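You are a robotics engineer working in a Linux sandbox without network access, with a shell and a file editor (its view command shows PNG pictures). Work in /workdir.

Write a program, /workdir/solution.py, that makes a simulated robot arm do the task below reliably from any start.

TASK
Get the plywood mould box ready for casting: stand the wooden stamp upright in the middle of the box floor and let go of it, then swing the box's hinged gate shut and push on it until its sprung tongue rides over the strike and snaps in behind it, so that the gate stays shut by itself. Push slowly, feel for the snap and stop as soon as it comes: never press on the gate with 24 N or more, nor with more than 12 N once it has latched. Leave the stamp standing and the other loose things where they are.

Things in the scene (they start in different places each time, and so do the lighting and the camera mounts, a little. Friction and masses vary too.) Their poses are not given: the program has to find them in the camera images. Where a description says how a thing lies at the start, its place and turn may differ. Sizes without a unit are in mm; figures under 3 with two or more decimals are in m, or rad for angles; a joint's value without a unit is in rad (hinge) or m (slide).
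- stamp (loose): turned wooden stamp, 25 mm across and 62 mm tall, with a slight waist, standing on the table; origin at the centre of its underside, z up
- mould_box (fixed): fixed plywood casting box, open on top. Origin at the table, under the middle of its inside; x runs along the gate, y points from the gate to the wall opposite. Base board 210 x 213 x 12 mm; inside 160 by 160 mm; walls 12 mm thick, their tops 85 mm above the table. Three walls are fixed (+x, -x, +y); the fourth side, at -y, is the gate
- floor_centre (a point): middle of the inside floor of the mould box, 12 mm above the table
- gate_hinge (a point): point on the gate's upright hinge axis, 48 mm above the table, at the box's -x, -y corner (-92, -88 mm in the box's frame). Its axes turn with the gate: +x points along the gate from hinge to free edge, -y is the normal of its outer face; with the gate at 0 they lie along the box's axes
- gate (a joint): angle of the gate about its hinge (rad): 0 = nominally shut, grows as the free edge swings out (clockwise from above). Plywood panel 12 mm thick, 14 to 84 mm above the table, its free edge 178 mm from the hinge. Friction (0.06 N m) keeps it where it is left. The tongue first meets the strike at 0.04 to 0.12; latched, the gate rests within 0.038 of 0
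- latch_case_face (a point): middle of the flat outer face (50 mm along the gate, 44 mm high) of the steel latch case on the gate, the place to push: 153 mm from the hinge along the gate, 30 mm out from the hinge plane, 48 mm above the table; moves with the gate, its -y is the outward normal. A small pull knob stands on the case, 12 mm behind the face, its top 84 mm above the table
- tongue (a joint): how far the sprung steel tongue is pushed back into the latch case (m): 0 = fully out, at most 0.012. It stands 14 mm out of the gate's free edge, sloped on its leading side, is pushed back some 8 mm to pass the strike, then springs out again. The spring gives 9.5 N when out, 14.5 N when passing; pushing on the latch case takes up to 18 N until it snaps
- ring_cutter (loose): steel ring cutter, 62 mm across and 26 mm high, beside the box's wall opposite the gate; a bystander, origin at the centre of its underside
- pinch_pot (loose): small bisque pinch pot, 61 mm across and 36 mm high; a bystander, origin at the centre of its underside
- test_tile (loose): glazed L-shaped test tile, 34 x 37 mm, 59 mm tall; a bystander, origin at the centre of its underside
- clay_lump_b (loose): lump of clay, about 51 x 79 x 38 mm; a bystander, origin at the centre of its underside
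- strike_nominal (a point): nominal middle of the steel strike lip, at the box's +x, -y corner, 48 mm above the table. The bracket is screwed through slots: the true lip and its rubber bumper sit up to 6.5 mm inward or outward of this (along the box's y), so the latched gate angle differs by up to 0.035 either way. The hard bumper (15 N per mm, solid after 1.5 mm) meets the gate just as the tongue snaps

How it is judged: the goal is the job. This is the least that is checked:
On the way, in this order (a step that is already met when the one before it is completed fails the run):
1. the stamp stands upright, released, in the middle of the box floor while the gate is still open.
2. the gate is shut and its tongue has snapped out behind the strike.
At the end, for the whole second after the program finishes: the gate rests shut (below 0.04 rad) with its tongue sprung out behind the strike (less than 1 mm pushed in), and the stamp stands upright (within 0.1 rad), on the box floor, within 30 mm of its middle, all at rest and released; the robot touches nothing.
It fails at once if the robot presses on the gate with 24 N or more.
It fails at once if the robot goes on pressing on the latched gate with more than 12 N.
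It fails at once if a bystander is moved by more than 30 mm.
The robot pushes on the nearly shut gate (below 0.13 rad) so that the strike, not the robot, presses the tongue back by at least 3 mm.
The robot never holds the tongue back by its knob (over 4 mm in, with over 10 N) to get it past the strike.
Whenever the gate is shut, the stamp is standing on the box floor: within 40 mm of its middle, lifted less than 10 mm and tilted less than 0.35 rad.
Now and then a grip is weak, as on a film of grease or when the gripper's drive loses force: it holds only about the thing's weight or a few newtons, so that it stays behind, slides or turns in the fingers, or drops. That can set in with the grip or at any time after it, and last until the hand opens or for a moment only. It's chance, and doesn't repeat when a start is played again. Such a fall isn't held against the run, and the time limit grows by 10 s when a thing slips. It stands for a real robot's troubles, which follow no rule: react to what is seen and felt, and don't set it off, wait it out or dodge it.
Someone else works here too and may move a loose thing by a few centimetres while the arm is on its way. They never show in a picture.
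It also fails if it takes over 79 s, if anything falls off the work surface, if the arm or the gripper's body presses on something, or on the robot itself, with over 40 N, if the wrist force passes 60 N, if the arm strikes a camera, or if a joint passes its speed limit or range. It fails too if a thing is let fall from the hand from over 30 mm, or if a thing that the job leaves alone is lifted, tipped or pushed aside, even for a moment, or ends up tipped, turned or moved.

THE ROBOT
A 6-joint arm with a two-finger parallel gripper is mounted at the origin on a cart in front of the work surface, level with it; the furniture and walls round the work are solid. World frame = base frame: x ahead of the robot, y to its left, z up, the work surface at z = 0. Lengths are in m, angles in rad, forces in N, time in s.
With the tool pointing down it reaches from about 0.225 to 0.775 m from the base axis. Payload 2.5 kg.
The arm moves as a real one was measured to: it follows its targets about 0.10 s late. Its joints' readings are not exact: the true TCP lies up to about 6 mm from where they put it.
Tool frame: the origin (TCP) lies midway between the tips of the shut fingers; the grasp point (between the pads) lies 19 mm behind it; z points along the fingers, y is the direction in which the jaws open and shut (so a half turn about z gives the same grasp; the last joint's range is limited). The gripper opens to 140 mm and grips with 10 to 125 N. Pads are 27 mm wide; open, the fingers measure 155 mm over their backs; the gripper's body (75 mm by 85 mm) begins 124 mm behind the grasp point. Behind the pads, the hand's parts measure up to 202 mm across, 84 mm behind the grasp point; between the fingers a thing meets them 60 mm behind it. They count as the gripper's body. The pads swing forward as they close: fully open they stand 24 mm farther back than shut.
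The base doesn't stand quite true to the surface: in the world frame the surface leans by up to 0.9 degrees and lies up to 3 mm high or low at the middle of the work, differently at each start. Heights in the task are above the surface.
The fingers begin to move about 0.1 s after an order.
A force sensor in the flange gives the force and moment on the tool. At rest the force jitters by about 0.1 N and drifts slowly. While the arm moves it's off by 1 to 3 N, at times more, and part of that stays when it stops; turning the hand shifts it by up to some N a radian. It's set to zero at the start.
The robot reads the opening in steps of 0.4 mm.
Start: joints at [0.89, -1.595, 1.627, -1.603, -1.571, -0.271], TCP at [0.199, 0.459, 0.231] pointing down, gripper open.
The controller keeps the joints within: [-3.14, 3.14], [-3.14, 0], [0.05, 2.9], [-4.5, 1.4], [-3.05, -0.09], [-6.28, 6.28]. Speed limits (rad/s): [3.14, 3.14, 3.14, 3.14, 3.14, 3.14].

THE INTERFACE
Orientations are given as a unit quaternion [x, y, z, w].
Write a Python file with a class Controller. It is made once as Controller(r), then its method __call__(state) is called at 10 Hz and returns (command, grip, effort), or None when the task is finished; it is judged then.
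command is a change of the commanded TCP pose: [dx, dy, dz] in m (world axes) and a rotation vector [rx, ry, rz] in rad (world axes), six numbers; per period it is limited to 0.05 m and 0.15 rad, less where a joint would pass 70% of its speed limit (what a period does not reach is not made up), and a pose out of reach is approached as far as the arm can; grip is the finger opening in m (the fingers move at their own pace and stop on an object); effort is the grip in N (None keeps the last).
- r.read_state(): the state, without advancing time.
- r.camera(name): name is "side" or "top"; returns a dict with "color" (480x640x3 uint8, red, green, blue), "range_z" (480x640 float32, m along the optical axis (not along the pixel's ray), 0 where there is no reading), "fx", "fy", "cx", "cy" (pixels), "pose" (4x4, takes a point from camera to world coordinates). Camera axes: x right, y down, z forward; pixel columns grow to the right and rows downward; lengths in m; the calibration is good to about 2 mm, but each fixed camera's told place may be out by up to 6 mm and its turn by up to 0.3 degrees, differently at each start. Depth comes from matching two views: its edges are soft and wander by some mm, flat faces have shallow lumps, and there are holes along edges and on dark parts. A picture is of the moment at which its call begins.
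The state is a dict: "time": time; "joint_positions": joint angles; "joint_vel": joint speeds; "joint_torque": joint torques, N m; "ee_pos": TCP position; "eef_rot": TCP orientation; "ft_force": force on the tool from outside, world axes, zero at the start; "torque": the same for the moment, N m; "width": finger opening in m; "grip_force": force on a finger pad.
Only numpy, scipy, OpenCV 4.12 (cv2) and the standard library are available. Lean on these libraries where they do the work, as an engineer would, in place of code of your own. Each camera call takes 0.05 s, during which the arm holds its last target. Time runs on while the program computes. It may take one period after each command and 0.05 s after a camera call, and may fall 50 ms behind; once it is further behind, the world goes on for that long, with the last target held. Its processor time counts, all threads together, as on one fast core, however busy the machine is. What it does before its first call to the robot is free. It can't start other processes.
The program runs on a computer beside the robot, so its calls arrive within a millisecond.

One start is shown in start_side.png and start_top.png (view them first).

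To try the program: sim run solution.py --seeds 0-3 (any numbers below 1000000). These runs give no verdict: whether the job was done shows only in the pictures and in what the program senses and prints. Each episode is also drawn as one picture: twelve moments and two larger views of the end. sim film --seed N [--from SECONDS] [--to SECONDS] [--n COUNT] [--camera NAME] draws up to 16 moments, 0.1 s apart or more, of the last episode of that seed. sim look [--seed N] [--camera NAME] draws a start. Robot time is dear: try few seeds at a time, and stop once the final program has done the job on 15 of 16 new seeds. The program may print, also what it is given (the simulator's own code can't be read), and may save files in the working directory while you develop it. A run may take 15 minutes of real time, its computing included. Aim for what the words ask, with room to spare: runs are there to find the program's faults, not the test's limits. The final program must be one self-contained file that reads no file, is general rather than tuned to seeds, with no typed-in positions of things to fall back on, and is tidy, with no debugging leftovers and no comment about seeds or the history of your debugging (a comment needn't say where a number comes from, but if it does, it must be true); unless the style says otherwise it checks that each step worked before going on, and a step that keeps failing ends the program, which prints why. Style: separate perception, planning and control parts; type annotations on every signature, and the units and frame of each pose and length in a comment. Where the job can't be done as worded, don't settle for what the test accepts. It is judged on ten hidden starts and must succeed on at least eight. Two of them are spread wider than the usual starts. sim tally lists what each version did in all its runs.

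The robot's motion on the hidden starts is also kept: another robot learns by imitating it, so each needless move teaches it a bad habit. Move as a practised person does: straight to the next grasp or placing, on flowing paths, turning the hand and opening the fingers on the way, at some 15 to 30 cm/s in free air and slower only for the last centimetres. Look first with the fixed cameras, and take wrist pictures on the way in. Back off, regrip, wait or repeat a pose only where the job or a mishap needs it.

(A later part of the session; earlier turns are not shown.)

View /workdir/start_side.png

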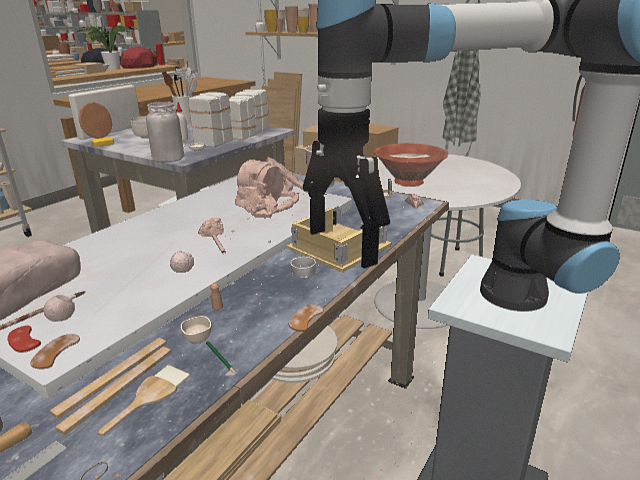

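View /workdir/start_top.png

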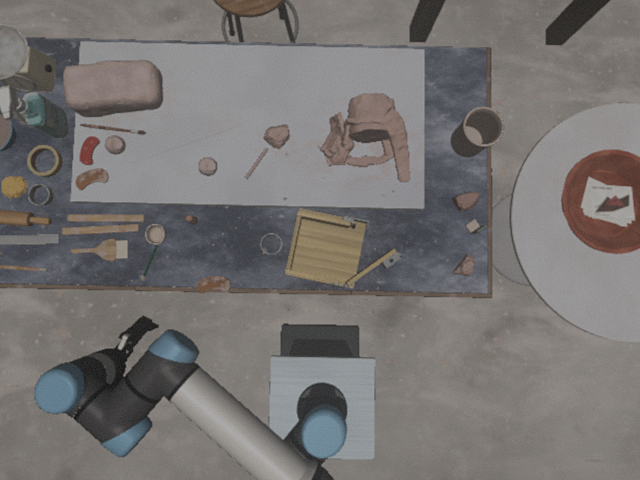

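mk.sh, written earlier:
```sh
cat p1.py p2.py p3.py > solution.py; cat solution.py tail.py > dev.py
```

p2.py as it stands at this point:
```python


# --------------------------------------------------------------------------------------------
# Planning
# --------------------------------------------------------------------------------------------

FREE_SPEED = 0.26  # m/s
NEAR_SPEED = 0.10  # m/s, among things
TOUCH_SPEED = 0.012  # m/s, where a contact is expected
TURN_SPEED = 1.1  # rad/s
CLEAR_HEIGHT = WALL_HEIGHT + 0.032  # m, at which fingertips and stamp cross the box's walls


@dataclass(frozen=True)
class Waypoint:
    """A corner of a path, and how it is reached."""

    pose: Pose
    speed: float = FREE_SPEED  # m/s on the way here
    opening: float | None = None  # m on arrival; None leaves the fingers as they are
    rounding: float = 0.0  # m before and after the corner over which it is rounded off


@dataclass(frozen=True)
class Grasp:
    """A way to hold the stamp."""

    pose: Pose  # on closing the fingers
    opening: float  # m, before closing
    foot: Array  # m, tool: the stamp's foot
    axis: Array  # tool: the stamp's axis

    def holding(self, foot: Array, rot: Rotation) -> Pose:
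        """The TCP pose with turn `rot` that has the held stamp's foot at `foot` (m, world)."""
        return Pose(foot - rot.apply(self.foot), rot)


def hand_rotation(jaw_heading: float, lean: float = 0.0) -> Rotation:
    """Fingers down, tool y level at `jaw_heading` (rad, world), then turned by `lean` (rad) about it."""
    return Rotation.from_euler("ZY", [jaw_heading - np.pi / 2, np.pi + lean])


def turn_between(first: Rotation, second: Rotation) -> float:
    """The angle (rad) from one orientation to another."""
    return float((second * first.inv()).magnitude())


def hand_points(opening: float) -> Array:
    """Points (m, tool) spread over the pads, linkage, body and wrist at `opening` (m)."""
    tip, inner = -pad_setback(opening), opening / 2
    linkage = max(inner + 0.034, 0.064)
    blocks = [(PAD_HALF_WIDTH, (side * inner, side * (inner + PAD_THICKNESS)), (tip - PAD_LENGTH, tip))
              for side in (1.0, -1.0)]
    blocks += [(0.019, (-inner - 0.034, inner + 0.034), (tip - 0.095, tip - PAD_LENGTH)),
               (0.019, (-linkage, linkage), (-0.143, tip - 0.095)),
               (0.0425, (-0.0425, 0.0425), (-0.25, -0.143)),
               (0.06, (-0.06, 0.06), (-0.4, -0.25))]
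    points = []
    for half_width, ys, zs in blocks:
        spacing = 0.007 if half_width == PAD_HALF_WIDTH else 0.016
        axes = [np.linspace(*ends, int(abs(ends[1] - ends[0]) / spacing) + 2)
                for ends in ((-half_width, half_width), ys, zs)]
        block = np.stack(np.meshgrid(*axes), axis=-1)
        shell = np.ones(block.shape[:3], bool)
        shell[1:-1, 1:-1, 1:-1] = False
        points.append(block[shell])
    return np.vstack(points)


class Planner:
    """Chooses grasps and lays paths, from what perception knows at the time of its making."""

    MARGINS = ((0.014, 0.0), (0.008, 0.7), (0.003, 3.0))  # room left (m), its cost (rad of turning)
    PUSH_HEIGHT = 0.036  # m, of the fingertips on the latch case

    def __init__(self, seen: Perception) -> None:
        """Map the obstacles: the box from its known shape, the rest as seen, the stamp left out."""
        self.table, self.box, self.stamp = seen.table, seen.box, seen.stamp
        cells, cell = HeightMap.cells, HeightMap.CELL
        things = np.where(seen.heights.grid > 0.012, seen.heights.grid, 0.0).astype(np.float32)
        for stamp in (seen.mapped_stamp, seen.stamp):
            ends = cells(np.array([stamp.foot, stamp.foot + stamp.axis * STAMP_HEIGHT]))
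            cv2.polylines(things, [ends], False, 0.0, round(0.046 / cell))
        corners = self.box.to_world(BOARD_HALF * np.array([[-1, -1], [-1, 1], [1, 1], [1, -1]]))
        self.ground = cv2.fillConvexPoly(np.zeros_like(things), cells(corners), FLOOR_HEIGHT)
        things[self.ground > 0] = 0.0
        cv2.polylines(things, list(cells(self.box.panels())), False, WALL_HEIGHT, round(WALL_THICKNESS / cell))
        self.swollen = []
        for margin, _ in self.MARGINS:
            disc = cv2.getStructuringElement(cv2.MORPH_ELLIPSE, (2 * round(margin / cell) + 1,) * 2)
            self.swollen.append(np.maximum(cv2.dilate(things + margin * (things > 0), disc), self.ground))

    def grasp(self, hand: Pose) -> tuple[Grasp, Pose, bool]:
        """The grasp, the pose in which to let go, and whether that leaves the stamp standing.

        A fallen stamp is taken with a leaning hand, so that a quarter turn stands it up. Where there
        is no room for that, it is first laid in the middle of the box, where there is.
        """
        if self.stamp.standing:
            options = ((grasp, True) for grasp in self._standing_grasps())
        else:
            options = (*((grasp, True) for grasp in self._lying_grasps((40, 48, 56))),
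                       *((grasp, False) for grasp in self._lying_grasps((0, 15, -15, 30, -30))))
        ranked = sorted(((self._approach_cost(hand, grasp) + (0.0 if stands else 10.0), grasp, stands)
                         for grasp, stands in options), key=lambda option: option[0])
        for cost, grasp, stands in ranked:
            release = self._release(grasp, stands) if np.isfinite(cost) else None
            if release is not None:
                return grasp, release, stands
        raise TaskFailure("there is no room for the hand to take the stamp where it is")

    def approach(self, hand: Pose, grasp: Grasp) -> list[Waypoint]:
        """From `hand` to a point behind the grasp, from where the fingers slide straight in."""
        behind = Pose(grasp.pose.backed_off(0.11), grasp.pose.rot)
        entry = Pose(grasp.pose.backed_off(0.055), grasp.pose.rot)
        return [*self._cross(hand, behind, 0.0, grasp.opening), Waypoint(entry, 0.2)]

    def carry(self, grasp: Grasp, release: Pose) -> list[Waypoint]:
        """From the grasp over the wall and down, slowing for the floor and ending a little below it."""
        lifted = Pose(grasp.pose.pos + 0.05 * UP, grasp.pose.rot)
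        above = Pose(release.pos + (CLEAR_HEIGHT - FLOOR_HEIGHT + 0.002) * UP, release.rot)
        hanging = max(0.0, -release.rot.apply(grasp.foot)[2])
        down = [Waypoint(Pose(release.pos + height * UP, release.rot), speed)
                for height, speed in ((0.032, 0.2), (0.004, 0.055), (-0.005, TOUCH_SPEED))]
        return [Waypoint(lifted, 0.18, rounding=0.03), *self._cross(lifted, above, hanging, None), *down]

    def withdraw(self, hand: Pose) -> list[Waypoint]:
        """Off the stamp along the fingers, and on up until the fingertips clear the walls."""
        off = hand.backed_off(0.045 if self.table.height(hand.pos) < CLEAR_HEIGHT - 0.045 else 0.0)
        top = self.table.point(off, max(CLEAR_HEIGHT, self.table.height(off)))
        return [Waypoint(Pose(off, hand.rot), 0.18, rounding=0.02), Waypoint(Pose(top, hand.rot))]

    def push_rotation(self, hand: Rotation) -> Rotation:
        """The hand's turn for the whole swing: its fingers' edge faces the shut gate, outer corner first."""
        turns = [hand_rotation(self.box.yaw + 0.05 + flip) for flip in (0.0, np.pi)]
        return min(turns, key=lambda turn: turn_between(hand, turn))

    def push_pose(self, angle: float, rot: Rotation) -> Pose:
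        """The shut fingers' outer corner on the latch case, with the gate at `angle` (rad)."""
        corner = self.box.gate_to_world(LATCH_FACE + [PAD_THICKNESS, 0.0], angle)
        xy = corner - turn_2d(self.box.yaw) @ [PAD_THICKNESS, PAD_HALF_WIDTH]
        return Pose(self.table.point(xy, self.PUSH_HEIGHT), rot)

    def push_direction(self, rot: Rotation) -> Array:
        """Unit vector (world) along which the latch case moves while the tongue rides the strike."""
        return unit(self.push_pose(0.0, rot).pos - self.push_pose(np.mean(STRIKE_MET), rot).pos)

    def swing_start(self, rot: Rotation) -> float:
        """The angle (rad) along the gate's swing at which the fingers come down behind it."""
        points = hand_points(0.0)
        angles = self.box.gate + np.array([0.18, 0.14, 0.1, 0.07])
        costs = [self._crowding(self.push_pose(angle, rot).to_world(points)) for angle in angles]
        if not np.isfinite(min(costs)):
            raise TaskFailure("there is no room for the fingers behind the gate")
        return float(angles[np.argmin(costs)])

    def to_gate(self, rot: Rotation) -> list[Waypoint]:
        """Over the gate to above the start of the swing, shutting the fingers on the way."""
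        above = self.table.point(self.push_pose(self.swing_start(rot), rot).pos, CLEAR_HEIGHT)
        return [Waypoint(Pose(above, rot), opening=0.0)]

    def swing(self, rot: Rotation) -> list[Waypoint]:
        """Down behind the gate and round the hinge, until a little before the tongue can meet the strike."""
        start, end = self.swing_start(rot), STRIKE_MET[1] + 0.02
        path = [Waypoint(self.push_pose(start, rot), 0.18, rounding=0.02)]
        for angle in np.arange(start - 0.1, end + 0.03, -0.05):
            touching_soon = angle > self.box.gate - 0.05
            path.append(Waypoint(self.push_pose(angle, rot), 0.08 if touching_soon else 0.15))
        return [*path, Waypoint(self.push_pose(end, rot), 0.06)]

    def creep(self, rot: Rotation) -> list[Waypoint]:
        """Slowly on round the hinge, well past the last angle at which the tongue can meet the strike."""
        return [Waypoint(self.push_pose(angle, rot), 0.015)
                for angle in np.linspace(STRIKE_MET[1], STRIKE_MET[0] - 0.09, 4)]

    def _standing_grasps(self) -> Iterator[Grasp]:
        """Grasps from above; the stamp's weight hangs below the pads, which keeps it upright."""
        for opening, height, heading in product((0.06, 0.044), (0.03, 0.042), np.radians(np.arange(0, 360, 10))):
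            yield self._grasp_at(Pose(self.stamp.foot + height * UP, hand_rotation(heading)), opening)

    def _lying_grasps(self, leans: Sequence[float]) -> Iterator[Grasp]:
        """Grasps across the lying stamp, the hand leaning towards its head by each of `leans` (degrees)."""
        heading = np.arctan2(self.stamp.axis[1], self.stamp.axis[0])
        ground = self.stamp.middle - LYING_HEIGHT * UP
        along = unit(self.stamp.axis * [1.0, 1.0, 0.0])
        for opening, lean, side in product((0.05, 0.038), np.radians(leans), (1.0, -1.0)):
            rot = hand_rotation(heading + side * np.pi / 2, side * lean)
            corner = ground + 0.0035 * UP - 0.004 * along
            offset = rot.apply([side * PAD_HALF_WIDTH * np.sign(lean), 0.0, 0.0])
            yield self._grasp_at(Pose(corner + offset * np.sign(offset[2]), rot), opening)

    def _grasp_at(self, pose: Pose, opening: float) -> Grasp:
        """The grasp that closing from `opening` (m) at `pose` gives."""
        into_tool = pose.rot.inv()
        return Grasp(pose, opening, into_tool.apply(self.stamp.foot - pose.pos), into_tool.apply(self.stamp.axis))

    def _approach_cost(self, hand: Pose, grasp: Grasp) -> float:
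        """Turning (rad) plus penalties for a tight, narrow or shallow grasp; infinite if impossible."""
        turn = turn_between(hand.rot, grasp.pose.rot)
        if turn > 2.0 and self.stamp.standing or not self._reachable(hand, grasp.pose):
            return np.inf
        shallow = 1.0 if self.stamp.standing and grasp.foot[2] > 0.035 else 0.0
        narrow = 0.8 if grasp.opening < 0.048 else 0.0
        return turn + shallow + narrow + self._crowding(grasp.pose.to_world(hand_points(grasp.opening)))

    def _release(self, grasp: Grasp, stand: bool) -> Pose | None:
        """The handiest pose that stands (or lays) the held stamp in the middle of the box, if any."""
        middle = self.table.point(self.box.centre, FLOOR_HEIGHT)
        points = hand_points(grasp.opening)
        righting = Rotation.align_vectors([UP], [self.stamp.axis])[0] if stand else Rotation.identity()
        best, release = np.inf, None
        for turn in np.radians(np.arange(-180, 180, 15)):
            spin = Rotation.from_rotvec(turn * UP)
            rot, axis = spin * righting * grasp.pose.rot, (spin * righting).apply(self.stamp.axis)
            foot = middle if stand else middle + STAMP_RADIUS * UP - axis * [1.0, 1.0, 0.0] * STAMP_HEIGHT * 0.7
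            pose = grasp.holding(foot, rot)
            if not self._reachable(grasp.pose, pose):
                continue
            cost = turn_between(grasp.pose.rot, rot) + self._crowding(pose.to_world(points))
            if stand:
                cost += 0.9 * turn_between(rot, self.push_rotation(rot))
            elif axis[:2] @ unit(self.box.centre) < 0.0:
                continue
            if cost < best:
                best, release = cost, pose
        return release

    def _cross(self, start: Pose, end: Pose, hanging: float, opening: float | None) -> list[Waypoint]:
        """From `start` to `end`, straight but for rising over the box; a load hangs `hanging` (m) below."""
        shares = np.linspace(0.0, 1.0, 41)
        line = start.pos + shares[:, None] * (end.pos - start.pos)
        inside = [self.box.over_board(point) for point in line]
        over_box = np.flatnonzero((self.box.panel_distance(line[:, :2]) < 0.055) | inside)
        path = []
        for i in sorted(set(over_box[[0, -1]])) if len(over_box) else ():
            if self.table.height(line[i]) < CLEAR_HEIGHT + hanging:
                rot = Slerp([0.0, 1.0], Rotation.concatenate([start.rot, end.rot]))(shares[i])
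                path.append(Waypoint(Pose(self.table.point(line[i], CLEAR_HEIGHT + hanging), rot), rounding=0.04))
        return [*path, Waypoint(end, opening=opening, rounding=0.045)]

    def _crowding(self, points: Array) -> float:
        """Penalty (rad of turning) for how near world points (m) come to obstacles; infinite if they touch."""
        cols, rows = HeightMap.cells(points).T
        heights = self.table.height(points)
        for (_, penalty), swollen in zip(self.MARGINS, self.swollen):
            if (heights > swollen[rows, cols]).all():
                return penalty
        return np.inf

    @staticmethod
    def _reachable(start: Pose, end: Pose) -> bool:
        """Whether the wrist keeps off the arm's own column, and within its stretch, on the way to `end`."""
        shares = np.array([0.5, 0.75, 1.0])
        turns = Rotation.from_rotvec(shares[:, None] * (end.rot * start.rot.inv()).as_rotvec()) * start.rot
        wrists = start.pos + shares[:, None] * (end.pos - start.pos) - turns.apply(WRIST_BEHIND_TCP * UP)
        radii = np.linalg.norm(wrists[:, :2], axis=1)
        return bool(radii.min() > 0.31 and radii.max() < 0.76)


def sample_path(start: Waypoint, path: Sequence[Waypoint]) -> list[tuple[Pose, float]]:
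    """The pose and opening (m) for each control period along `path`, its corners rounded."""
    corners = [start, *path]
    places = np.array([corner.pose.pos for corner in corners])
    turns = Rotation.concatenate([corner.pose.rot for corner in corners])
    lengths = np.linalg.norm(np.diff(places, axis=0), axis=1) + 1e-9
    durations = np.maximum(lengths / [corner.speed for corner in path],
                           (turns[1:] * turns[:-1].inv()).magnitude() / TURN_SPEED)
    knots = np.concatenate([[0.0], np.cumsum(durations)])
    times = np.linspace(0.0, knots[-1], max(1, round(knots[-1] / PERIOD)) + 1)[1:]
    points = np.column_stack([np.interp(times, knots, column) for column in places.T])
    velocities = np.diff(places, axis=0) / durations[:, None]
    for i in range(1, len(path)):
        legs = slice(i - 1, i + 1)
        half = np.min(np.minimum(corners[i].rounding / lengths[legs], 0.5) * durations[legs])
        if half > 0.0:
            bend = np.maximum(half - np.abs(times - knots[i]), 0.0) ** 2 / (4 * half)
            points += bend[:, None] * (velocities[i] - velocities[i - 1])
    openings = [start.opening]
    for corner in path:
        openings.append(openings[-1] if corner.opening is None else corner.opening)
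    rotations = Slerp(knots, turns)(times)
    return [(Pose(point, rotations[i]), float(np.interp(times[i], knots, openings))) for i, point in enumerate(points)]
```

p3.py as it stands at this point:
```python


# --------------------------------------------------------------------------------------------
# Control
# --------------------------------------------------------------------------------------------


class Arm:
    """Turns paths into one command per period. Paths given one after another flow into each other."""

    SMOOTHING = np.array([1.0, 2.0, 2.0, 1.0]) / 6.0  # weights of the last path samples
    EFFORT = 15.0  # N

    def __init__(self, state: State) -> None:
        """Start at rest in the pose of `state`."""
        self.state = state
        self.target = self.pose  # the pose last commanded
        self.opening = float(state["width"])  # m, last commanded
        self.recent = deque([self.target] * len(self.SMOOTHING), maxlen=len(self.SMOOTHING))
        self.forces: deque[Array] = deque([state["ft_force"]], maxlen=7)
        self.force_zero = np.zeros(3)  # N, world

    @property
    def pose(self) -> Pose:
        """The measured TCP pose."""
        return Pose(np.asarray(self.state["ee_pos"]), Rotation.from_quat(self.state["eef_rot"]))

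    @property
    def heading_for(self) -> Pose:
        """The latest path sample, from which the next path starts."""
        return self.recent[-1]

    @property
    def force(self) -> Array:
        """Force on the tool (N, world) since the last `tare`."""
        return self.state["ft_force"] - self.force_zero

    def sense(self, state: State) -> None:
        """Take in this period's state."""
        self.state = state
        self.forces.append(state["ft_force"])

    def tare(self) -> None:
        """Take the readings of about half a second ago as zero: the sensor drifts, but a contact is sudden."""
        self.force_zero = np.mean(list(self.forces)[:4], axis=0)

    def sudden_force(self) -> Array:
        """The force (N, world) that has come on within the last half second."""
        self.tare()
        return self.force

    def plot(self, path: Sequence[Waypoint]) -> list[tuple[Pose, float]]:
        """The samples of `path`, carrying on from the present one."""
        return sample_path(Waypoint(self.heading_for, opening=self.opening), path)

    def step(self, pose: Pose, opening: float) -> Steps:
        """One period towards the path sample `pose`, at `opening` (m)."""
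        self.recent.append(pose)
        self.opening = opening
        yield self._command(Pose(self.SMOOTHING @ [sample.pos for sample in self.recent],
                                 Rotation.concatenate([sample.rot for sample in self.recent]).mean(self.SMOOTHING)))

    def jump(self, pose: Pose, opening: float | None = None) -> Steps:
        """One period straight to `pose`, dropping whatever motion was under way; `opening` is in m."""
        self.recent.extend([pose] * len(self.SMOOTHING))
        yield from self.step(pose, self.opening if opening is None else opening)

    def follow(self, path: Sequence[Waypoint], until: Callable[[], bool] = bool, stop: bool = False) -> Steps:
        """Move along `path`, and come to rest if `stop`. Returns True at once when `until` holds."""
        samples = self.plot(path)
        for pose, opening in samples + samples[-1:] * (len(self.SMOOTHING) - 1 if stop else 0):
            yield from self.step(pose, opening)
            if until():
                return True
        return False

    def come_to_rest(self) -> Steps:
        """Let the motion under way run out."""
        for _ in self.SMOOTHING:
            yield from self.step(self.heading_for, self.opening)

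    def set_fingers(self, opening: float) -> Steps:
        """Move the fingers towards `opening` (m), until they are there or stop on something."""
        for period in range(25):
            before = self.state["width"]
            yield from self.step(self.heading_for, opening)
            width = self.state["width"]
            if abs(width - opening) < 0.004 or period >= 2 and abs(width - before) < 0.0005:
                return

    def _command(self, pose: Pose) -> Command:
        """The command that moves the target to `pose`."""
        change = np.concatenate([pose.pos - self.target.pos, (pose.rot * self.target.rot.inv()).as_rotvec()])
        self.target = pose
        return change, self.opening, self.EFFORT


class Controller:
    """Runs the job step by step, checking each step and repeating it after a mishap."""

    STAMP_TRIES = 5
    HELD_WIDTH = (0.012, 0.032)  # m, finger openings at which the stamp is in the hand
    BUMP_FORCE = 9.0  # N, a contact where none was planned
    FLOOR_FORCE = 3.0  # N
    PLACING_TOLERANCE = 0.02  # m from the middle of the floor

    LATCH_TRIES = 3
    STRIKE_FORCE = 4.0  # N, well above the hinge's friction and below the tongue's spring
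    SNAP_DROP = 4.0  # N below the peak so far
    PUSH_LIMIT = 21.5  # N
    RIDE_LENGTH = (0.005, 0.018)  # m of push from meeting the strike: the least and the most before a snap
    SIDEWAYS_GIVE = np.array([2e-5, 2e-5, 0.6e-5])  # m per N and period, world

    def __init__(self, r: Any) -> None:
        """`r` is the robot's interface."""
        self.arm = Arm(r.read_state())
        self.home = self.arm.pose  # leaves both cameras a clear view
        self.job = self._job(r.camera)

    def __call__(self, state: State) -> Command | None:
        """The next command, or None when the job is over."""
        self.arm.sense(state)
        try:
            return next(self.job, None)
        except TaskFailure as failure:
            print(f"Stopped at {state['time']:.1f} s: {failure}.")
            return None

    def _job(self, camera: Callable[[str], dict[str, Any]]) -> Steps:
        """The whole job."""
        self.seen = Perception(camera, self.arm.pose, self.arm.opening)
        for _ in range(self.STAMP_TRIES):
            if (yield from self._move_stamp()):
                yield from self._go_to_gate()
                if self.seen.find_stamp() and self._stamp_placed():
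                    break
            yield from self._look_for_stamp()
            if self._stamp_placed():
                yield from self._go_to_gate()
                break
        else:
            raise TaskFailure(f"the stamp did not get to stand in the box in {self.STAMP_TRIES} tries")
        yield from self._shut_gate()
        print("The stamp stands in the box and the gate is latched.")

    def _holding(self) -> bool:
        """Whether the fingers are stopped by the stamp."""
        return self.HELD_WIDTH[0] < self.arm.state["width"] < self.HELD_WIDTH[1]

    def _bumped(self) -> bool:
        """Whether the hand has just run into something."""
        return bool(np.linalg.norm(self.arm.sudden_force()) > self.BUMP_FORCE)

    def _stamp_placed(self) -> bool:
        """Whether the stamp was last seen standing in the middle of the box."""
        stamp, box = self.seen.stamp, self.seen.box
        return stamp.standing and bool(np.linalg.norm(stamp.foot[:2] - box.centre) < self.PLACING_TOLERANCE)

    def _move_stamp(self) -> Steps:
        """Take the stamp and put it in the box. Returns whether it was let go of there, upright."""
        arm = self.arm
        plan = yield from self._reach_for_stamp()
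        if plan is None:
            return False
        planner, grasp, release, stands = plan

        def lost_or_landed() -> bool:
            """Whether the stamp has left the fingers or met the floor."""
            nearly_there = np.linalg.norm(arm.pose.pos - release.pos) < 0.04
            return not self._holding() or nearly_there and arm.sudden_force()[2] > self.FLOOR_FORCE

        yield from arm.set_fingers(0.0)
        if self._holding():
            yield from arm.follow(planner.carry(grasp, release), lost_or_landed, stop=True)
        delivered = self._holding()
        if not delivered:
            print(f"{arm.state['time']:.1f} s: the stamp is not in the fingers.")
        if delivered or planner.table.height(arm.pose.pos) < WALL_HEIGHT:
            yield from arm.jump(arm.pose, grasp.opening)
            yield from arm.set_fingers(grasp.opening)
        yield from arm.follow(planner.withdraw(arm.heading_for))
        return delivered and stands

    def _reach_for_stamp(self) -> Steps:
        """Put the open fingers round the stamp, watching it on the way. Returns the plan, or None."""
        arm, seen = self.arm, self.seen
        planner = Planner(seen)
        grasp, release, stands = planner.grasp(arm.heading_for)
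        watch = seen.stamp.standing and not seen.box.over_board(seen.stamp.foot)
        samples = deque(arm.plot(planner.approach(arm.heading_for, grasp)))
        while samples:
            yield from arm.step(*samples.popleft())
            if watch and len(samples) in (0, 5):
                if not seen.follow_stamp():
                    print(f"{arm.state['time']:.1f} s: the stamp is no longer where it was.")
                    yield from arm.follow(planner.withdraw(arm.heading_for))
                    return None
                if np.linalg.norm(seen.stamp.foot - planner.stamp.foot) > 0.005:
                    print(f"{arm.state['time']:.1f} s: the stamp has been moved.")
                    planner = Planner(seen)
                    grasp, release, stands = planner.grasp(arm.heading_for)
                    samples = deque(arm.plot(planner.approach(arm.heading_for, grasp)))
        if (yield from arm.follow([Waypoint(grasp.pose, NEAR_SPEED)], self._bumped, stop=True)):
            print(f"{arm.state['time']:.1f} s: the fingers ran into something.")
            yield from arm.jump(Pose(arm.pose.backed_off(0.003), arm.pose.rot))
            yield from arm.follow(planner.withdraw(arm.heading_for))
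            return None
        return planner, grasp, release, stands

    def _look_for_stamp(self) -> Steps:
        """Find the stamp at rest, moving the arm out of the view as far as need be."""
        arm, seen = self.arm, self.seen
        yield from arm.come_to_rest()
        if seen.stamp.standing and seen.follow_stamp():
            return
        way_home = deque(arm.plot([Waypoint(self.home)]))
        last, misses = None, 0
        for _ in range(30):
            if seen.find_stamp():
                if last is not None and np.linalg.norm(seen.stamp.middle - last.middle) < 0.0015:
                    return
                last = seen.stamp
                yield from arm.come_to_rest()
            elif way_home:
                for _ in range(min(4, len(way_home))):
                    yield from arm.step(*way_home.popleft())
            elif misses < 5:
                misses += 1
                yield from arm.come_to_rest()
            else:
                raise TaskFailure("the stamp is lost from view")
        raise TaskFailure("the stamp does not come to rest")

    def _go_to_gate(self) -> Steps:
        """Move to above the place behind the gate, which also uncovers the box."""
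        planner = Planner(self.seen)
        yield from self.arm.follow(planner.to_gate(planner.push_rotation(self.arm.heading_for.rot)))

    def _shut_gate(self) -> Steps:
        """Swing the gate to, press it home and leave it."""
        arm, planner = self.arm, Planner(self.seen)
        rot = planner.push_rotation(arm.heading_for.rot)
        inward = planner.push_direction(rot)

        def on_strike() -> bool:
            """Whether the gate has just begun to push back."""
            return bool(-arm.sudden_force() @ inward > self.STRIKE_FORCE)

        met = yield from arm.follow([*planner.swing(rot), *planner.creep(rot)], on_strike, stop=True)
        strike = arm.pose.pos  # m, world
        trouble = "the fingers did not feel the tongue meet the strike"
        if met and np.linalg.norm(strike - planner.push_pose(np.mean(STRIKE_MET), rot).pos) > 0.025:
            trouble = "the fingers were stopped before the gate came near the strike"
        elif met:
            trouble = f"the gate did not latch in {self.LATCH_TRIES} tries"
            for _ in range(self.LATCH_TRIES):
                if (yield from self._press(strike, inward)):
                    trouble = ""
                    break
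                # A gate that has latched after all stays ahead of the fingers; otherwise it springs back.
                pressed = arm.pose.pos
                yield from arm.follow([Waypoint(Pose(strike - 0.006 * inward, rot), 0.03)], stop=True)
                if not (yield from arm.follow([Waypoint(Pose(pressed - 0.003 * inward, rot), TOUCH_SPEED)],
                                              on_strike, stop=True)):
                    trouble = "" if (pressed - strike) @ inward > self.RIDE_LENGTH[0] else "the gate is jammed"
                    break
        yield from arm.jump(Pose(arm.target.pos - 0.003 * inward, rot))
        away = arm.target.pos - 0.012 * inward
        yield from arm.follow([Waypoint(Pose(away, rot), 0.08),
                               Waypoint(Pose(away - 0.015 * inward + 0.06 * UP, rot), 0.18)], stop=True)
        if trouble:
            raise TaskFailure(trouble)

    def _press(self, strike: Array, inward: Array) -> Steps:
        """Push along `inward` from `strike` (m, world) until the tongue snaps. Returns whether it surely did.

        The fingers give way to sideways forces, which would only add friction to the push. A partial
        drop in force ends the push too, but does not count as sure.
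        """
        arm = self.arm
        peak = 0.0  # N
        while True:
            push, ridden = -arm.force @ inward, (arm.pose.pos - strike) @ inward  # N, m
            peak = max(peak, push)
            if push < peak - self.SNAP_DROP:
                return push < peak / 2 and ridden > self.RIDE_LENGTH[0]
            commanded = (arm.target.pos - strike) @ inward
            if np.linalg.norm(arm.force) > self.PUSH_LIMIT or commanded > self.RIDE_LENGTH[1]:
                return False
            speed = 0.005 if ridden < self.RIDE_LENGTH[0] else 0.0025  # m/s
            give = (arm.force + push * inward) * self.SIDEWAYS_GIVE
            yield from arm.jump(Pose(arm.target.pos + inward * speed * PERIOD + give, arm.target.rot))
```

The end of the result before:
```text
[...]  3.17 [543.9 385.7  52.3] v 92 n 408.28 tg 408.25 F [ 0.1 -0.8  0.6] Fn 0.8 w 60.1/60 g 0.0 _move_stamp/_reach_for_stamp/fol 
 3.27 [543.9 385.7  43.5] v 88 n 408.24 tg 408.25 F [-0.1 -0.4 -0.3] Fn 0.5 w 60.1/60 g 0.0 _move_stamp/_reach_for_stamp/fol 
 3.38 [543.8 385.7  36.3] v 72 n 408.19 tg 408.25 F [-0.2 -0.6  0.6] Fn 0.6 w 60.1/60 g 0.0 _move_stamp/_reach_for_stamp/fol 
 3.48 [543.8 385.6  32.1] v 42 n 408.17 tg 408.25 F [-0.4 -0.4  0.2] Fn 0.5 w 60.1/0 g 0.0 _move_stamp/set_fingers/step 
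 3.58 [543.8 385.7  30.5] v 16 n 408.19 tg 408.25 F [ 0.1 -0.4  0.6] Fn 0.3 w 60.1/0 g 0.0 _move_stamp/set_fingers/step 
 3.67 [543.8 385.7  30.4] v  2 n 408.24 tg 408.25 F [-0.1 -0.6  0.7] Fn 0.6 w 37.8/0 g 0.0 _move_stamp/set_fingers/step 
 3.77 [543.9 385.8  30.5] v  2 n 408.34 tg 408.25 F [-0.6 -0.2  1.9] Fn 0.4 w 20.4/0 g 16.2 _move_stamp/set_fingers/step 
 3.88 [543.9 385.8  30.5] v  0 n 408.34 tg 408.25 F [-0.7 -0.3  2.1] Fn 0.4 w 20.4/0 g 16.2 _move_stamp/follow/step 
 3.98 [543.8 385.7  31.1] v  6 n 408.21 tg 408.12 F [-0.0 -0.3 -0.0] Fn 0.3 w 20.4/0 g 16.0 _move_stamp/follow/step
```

```bash
cd /workdir; cat > ed.py <<'E'
def sub(s,a,b):
    assert s.count(a)==1,(s.count(a),a);return s.replace(a,b)
def between(s,a,b,new):
    i=s.index(a);j=s.index(b,i) if b else len(s);return s[:i]+new+s[j:]
E
python3 - <<'E'
from ed import *
s=open('p2.py').read()
s=sub(s,"TOUCH_SPEED = 0.012","TOUCH_SPEED = 0.01")
s=between(s,"    def approach(","    def carry(",'''    def approach(self, hand: Pose, grasp: Grasp) -> list[Waypoint]:
        """From `hand` to a point behind the grasp, from where the fingers slide straight in."""
        behind = Pose(grasp.pose.backed_off(0.11), grasp.pose.rot)
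        entry = Waypoint(Pose(grasp.pose.backed_off(0.055), grasp.pose.rot), 0.2)
        if self.stamp.standing and np.linalg.norm(hand.pos - behind.pos) < 0.09 and hand.pos[2] < behind.pos[2]:
            behind = Pose(np.append(behind.pos[:2], max(hand.pos[2], entry.pose.pos[2])), behind.rot)
        return [*self._cross(hand, behind, 0.0, grasp.opening), entry]

''')
s=sub(s,"np.array([0.18, 0.14, 0.1, 0.07])","np.array([0.15, 0.11, 0.07])")
s=between(s,"    def swing(","    def _standing_grasps",'''    def swing(self, rot: Rotation) -> list[Waypoint]:
        """Down behind the gate, gently onto it and round the hinge, to just before the tongue can meet the strike."""
        start, touched, end = self.swing_start(rot), self.box.gate - 0.08, STRIKE_MET[1] + 0.02
        path = [Waypoint(self.push_pose(start, rot), 0.18, rounding=0.02),
                Waypoint(self.push_pose(max(touched, end), rot), 0.06)]
        path += [Waypoint(self.push_pose(angle, rot), 0.15) for angle in np.arange(touched - 0.05, end + 0.03, -0.05)]
        return [*path, Waypoint(self.push_pose(end, rot), 0.06)]

    def creep(self, rot: Rotation) -> Waypoint:
        """Slowly on, to well past the last angle at which the tongue can meet the strike."""
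        return Waypoint(self.push_pose(STRIKE_MET[0] - 0.11, rot), 0.016)

''')
open('p2.py','w').write(s)
s=open('p3.py').read()
s=between(s,"    def _shut_gate(",None,'''    def _shut_gate(self) -> Steps:
        """Swing the gate to, press it home and leave it."""
        arm, planner = self.arm, Planner(self.seen)
        rot = planner.push_rotation(arm.heading_for.rot)
        inward = planner.push_direction(rot)
        if (yield from arm.follow(planner.swing(rot), self._blocked)):
            trouble = "the fingers were stopped before the gate came near the strike"
            yield from arm.jump(arm.pose)
        else:
            trouble = yield from self._latch(planner.creep(rot), inward)
        away = arm.target.pos - 0.01 * inward
        yield from arm.follow([Waypoint(Pose(away, rot), 0.08),
                               Waypoint(Pose(away - 0.015 * inward + 0.06 * UP, rot), 0.18)], stop=True)
        if trouble:
            raise TaskFailure(trouble)

    def _latch(self, creep: Waypoint, inward: Array) -> Steps:
        """Feel for the strike along `creep` and press along `inward` (world). Returns the trouble, or None.

        After a push without a clear snap the fingers draw back and feel again: a latched gate stays
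        ahead of them, any other has sprung back.
        """
        arm = self.arm
        ridden_far = False
        for _ in range(self.LATCH_TRIES):
            if not (yield from arm.follow([creep], lambda: -arm.sudden_force() @ inward > self.STRIKE_FORCE, True)):
                return None if ridden_far else "the fingers did not feel the tongue meet the strike"
            strike = arm.pose.pos  # m, world
            if (yield from self._press(strike, inward)):
                return None
            print(f"{arm.state['time']:.1f} s: no clear snap was felt.")
            if (arm.pose.pos - strike) @ inward > self.RIDE_LENGTH[0]:
                ridden_far = True
                creep = replace(creep, pose=Pose(arm.pose.pos - 0.002 * inward, creep.pose.rot))
            yield from arm.follow([Waypoint(Pose(strike - 0.008 * inward, creep.pose.rot), 0.03)], stop=True)
        return f"the gate did not latch in {self.LATCH_TRIES} tries"

    def _press(self, strike: Array, inward: Array) -> Steps:
        """Push along `inward` from `strike` (m, world), easing off at the snap. Returns whether that was clear.

        The fingers give way to sideways forces, which would only add friction to the push.
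        """
        arm = self.arm
        peak = 0.0  # N
        while True:
            push, ridden = -arm.force @ inward, (arm.pose.pos - strike) @ inward  # N, m
            peak = max(peak, push)
            if (push < peak - self.SNAP_DROP or np.linalg.norm(arm.force) > self.PUSH_LIMIT
                    or (arm.target.pos - strike) @ inward > self.RIDE_LENGTH[1]):
                break
            speed = 0.005 if ridden < self.RIDE_LENGTH[0] else 0.0025  # m/s
            give = (arm.force + push * inward) * self.SIDEWAYS_GIVE
            yield from arm.jump(Pose(arm.target.pos + inward * speed * PERIOD + give, arm.target.rot))
        yield from arm.jump(Pose(arm.target.pos - 0.002 * inward, arm.target.rot))
        return bool(-arm.force @ inward < peak / 3 and ridden > self.RIDE_LENGTH[0])
''')
s=sub(s,'''    def _stamp_placed(self)''','''    def _blocked(self) -> bool:
        """Whether the hand has run into something for two readings running, which a mere tap does not last."""
        return self._bumped() and bool(np.linalg.norm(self.arm.forces[-2] - self.arm.force_zero) > self.BUMP_FORCE / 2)

    def _stamp_placed(self)''')
open('p3.py','w').write(s)
E
sh mk.sh; sim run dev.py --seeds 3,8,9,10,11,12,13,14 | grep -v drawn
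```

```text
seed 3: ran (16.52 s, 0.17 s of it while the program computed)
  peaks (forces smoothed over 0.04 s; joint_speed as a share of its limit): {'wrist_N': 18.29, 'joint_speed': 0.33}; upsets: ['stamp was moved 25 mm at 0.9 s']
  printed:
    1.3 s: the stamp has been moved.
    The stamp stands in the box and the gate is latched.
    data/r_0.3799.pkl stamp off centre [-2.  -4.9] gate 0.73 yaw 0.05
    press peak 16.6 after [0.8, 0.5, 1.5, 1.4] ride 10.7 t 11.2-14.2
    carry width [20.8] grip 16.1-16.2
seed 8: ran (15.91 s, 0.21 s of it while the program computed)
  peaks (forces smoothed over 0.04 s; joint_speed as a share of its limit): {'wrist_N': 17.8, 'joint_speed': 0.34}; upsets: ['stamp was moved 16 mm at 1.3 s']
  printed:
    1.7 s: the stamp has been moved.
    The stamp stands in the box and the gate is latched.
    data/r_0.3818.pkl stamp off centre [ 0.7 -5.9] gate 0.51 yaw 0.14
    press peak 16.8 after [1.0, 1.2, 1.7, 1.7] ride 10.9 t 10.7-13.6
    carry width [20.8] grip 14.5-14.7
seed 9: ran (15.19 s, 0.19 s of it while the program computed)
  peaks (forces smoothed over 0.04 s; joint_speed as a share of its limit): {'wrist_N': 16.43, 'joint_speed': 0.27}; upsets: ['stamp was moved 22 mm at 1.5 s']
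  printed:
    1.9 s: the stamp has been moved.
    The stamp stands in the box and the gate is latched.
    data/r_0.3852.pkl stamp off centre [ 0.5 -5.6] gate 0.76 yaw -0.10
    press peak 16.4 after [0.7, 0.9, 1.0, 1.3] ride 8.6 t 10.8-12.9
    carry width [20.4] grip 14.6-14.7
seed 10: ran (15.53 s, 0.18 s of it while the program computed)
  peaks (forces smoothed over 0.04 s; joint_speed as a share of its limit): {'wrist_N': 22.28, 'joint_speed': 0.32}
  printed:
    The stamp stands in the box and the gate is latched.
    data/r_0.4025.pkl stamp off centre [-1.5 -2.4] gate 0.75 yaw -0.06
    press peak 15.4 after [1.1, 1.1, 2.0, 1.5] ride 9.0 t 10.8-13.2
    carry width [20.0] grip 16.7-16.9
seed 11: ran (16.86 s, 0.21 s of it while the program computed)
  peaks (forces smoothed over 0.04 s; joint_speed as a share of its limit): {'wrist_N': 20.56, 'joint_speed': 0.36}
  printed:
    The stamp stands in the box and the gate is latched.
    data/r_0.3686.pkl stamp off centre [-1.5 -2.6] gate 0.79 yaw -0.23
    press peak 16.4 after [1.1, 1.5, 2.2, 2.2] ride 12.8 t 11.3-14.6
    carry width [20.0] grip 17.1-17.2
seed 12: ran (15.76 s, 0.21 s of it while the program computed)
  peaks (forces smoothed over 0.04 s; joint_speed as a share of its limit): {'wrist_N': 18.84, 'joint_speed': 0.43}
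  printed:
    The stamp stands in the box and the gate is latched.
    data/r_0.3670.pkl stamp off centre [-3.4 -4.7] gate 0.90 yaw -0.17
    press peak 15.8 after [0.6, 0.4, 0.9, 0.8] ride 8.9 t 11.3-13.5
    carry width [20.4] grip 16.6-16.7
seed 13: ran (20.79 s, 0.19 s of it while the program computed)
  peaks (forces smoothed over 0.04 s; joint_speed as a share of its limit): {'wrist_N': 26.16, 'joint_speed': 0.31}; upsets: ['stamp was moved 32 mm at 1.1 s']
  printed:
    1.4 s: the stamp has been moved.
    The stamp stands in the box and the gate is latched.
    data/r_0.4124.pkl stamp off centre [ 0.4 -4.4] gate 0.68 yaw 0.01
    press peak 16.5 after [0.7, 0.8, 1.0, 1.1] ride 11.9 t 15.3-18.5
    carry width [20.4] grip 16.5-16.7
seed 14: ran (16.55 s, 0.2 s of it while the program computed)
  peaks (forces smoothed over 0.04 s; joint_speed as a share of its limit): {'wrist_N': 17.65, 'joint_speed': 0.35}
  printed:
    The stamp stands in the box and the gate is latched.
    data/r_0.3659.pkl stamp off centre [ 0.1 -2.3] gate 0.91 yaw 0.20
    press peak 17.5 after [0.8, 0.9, 1.5, 1.0] ride 12.5 t 11.1-14.2
    carry width [20.4] grip 16.9-17.0
8 run
```

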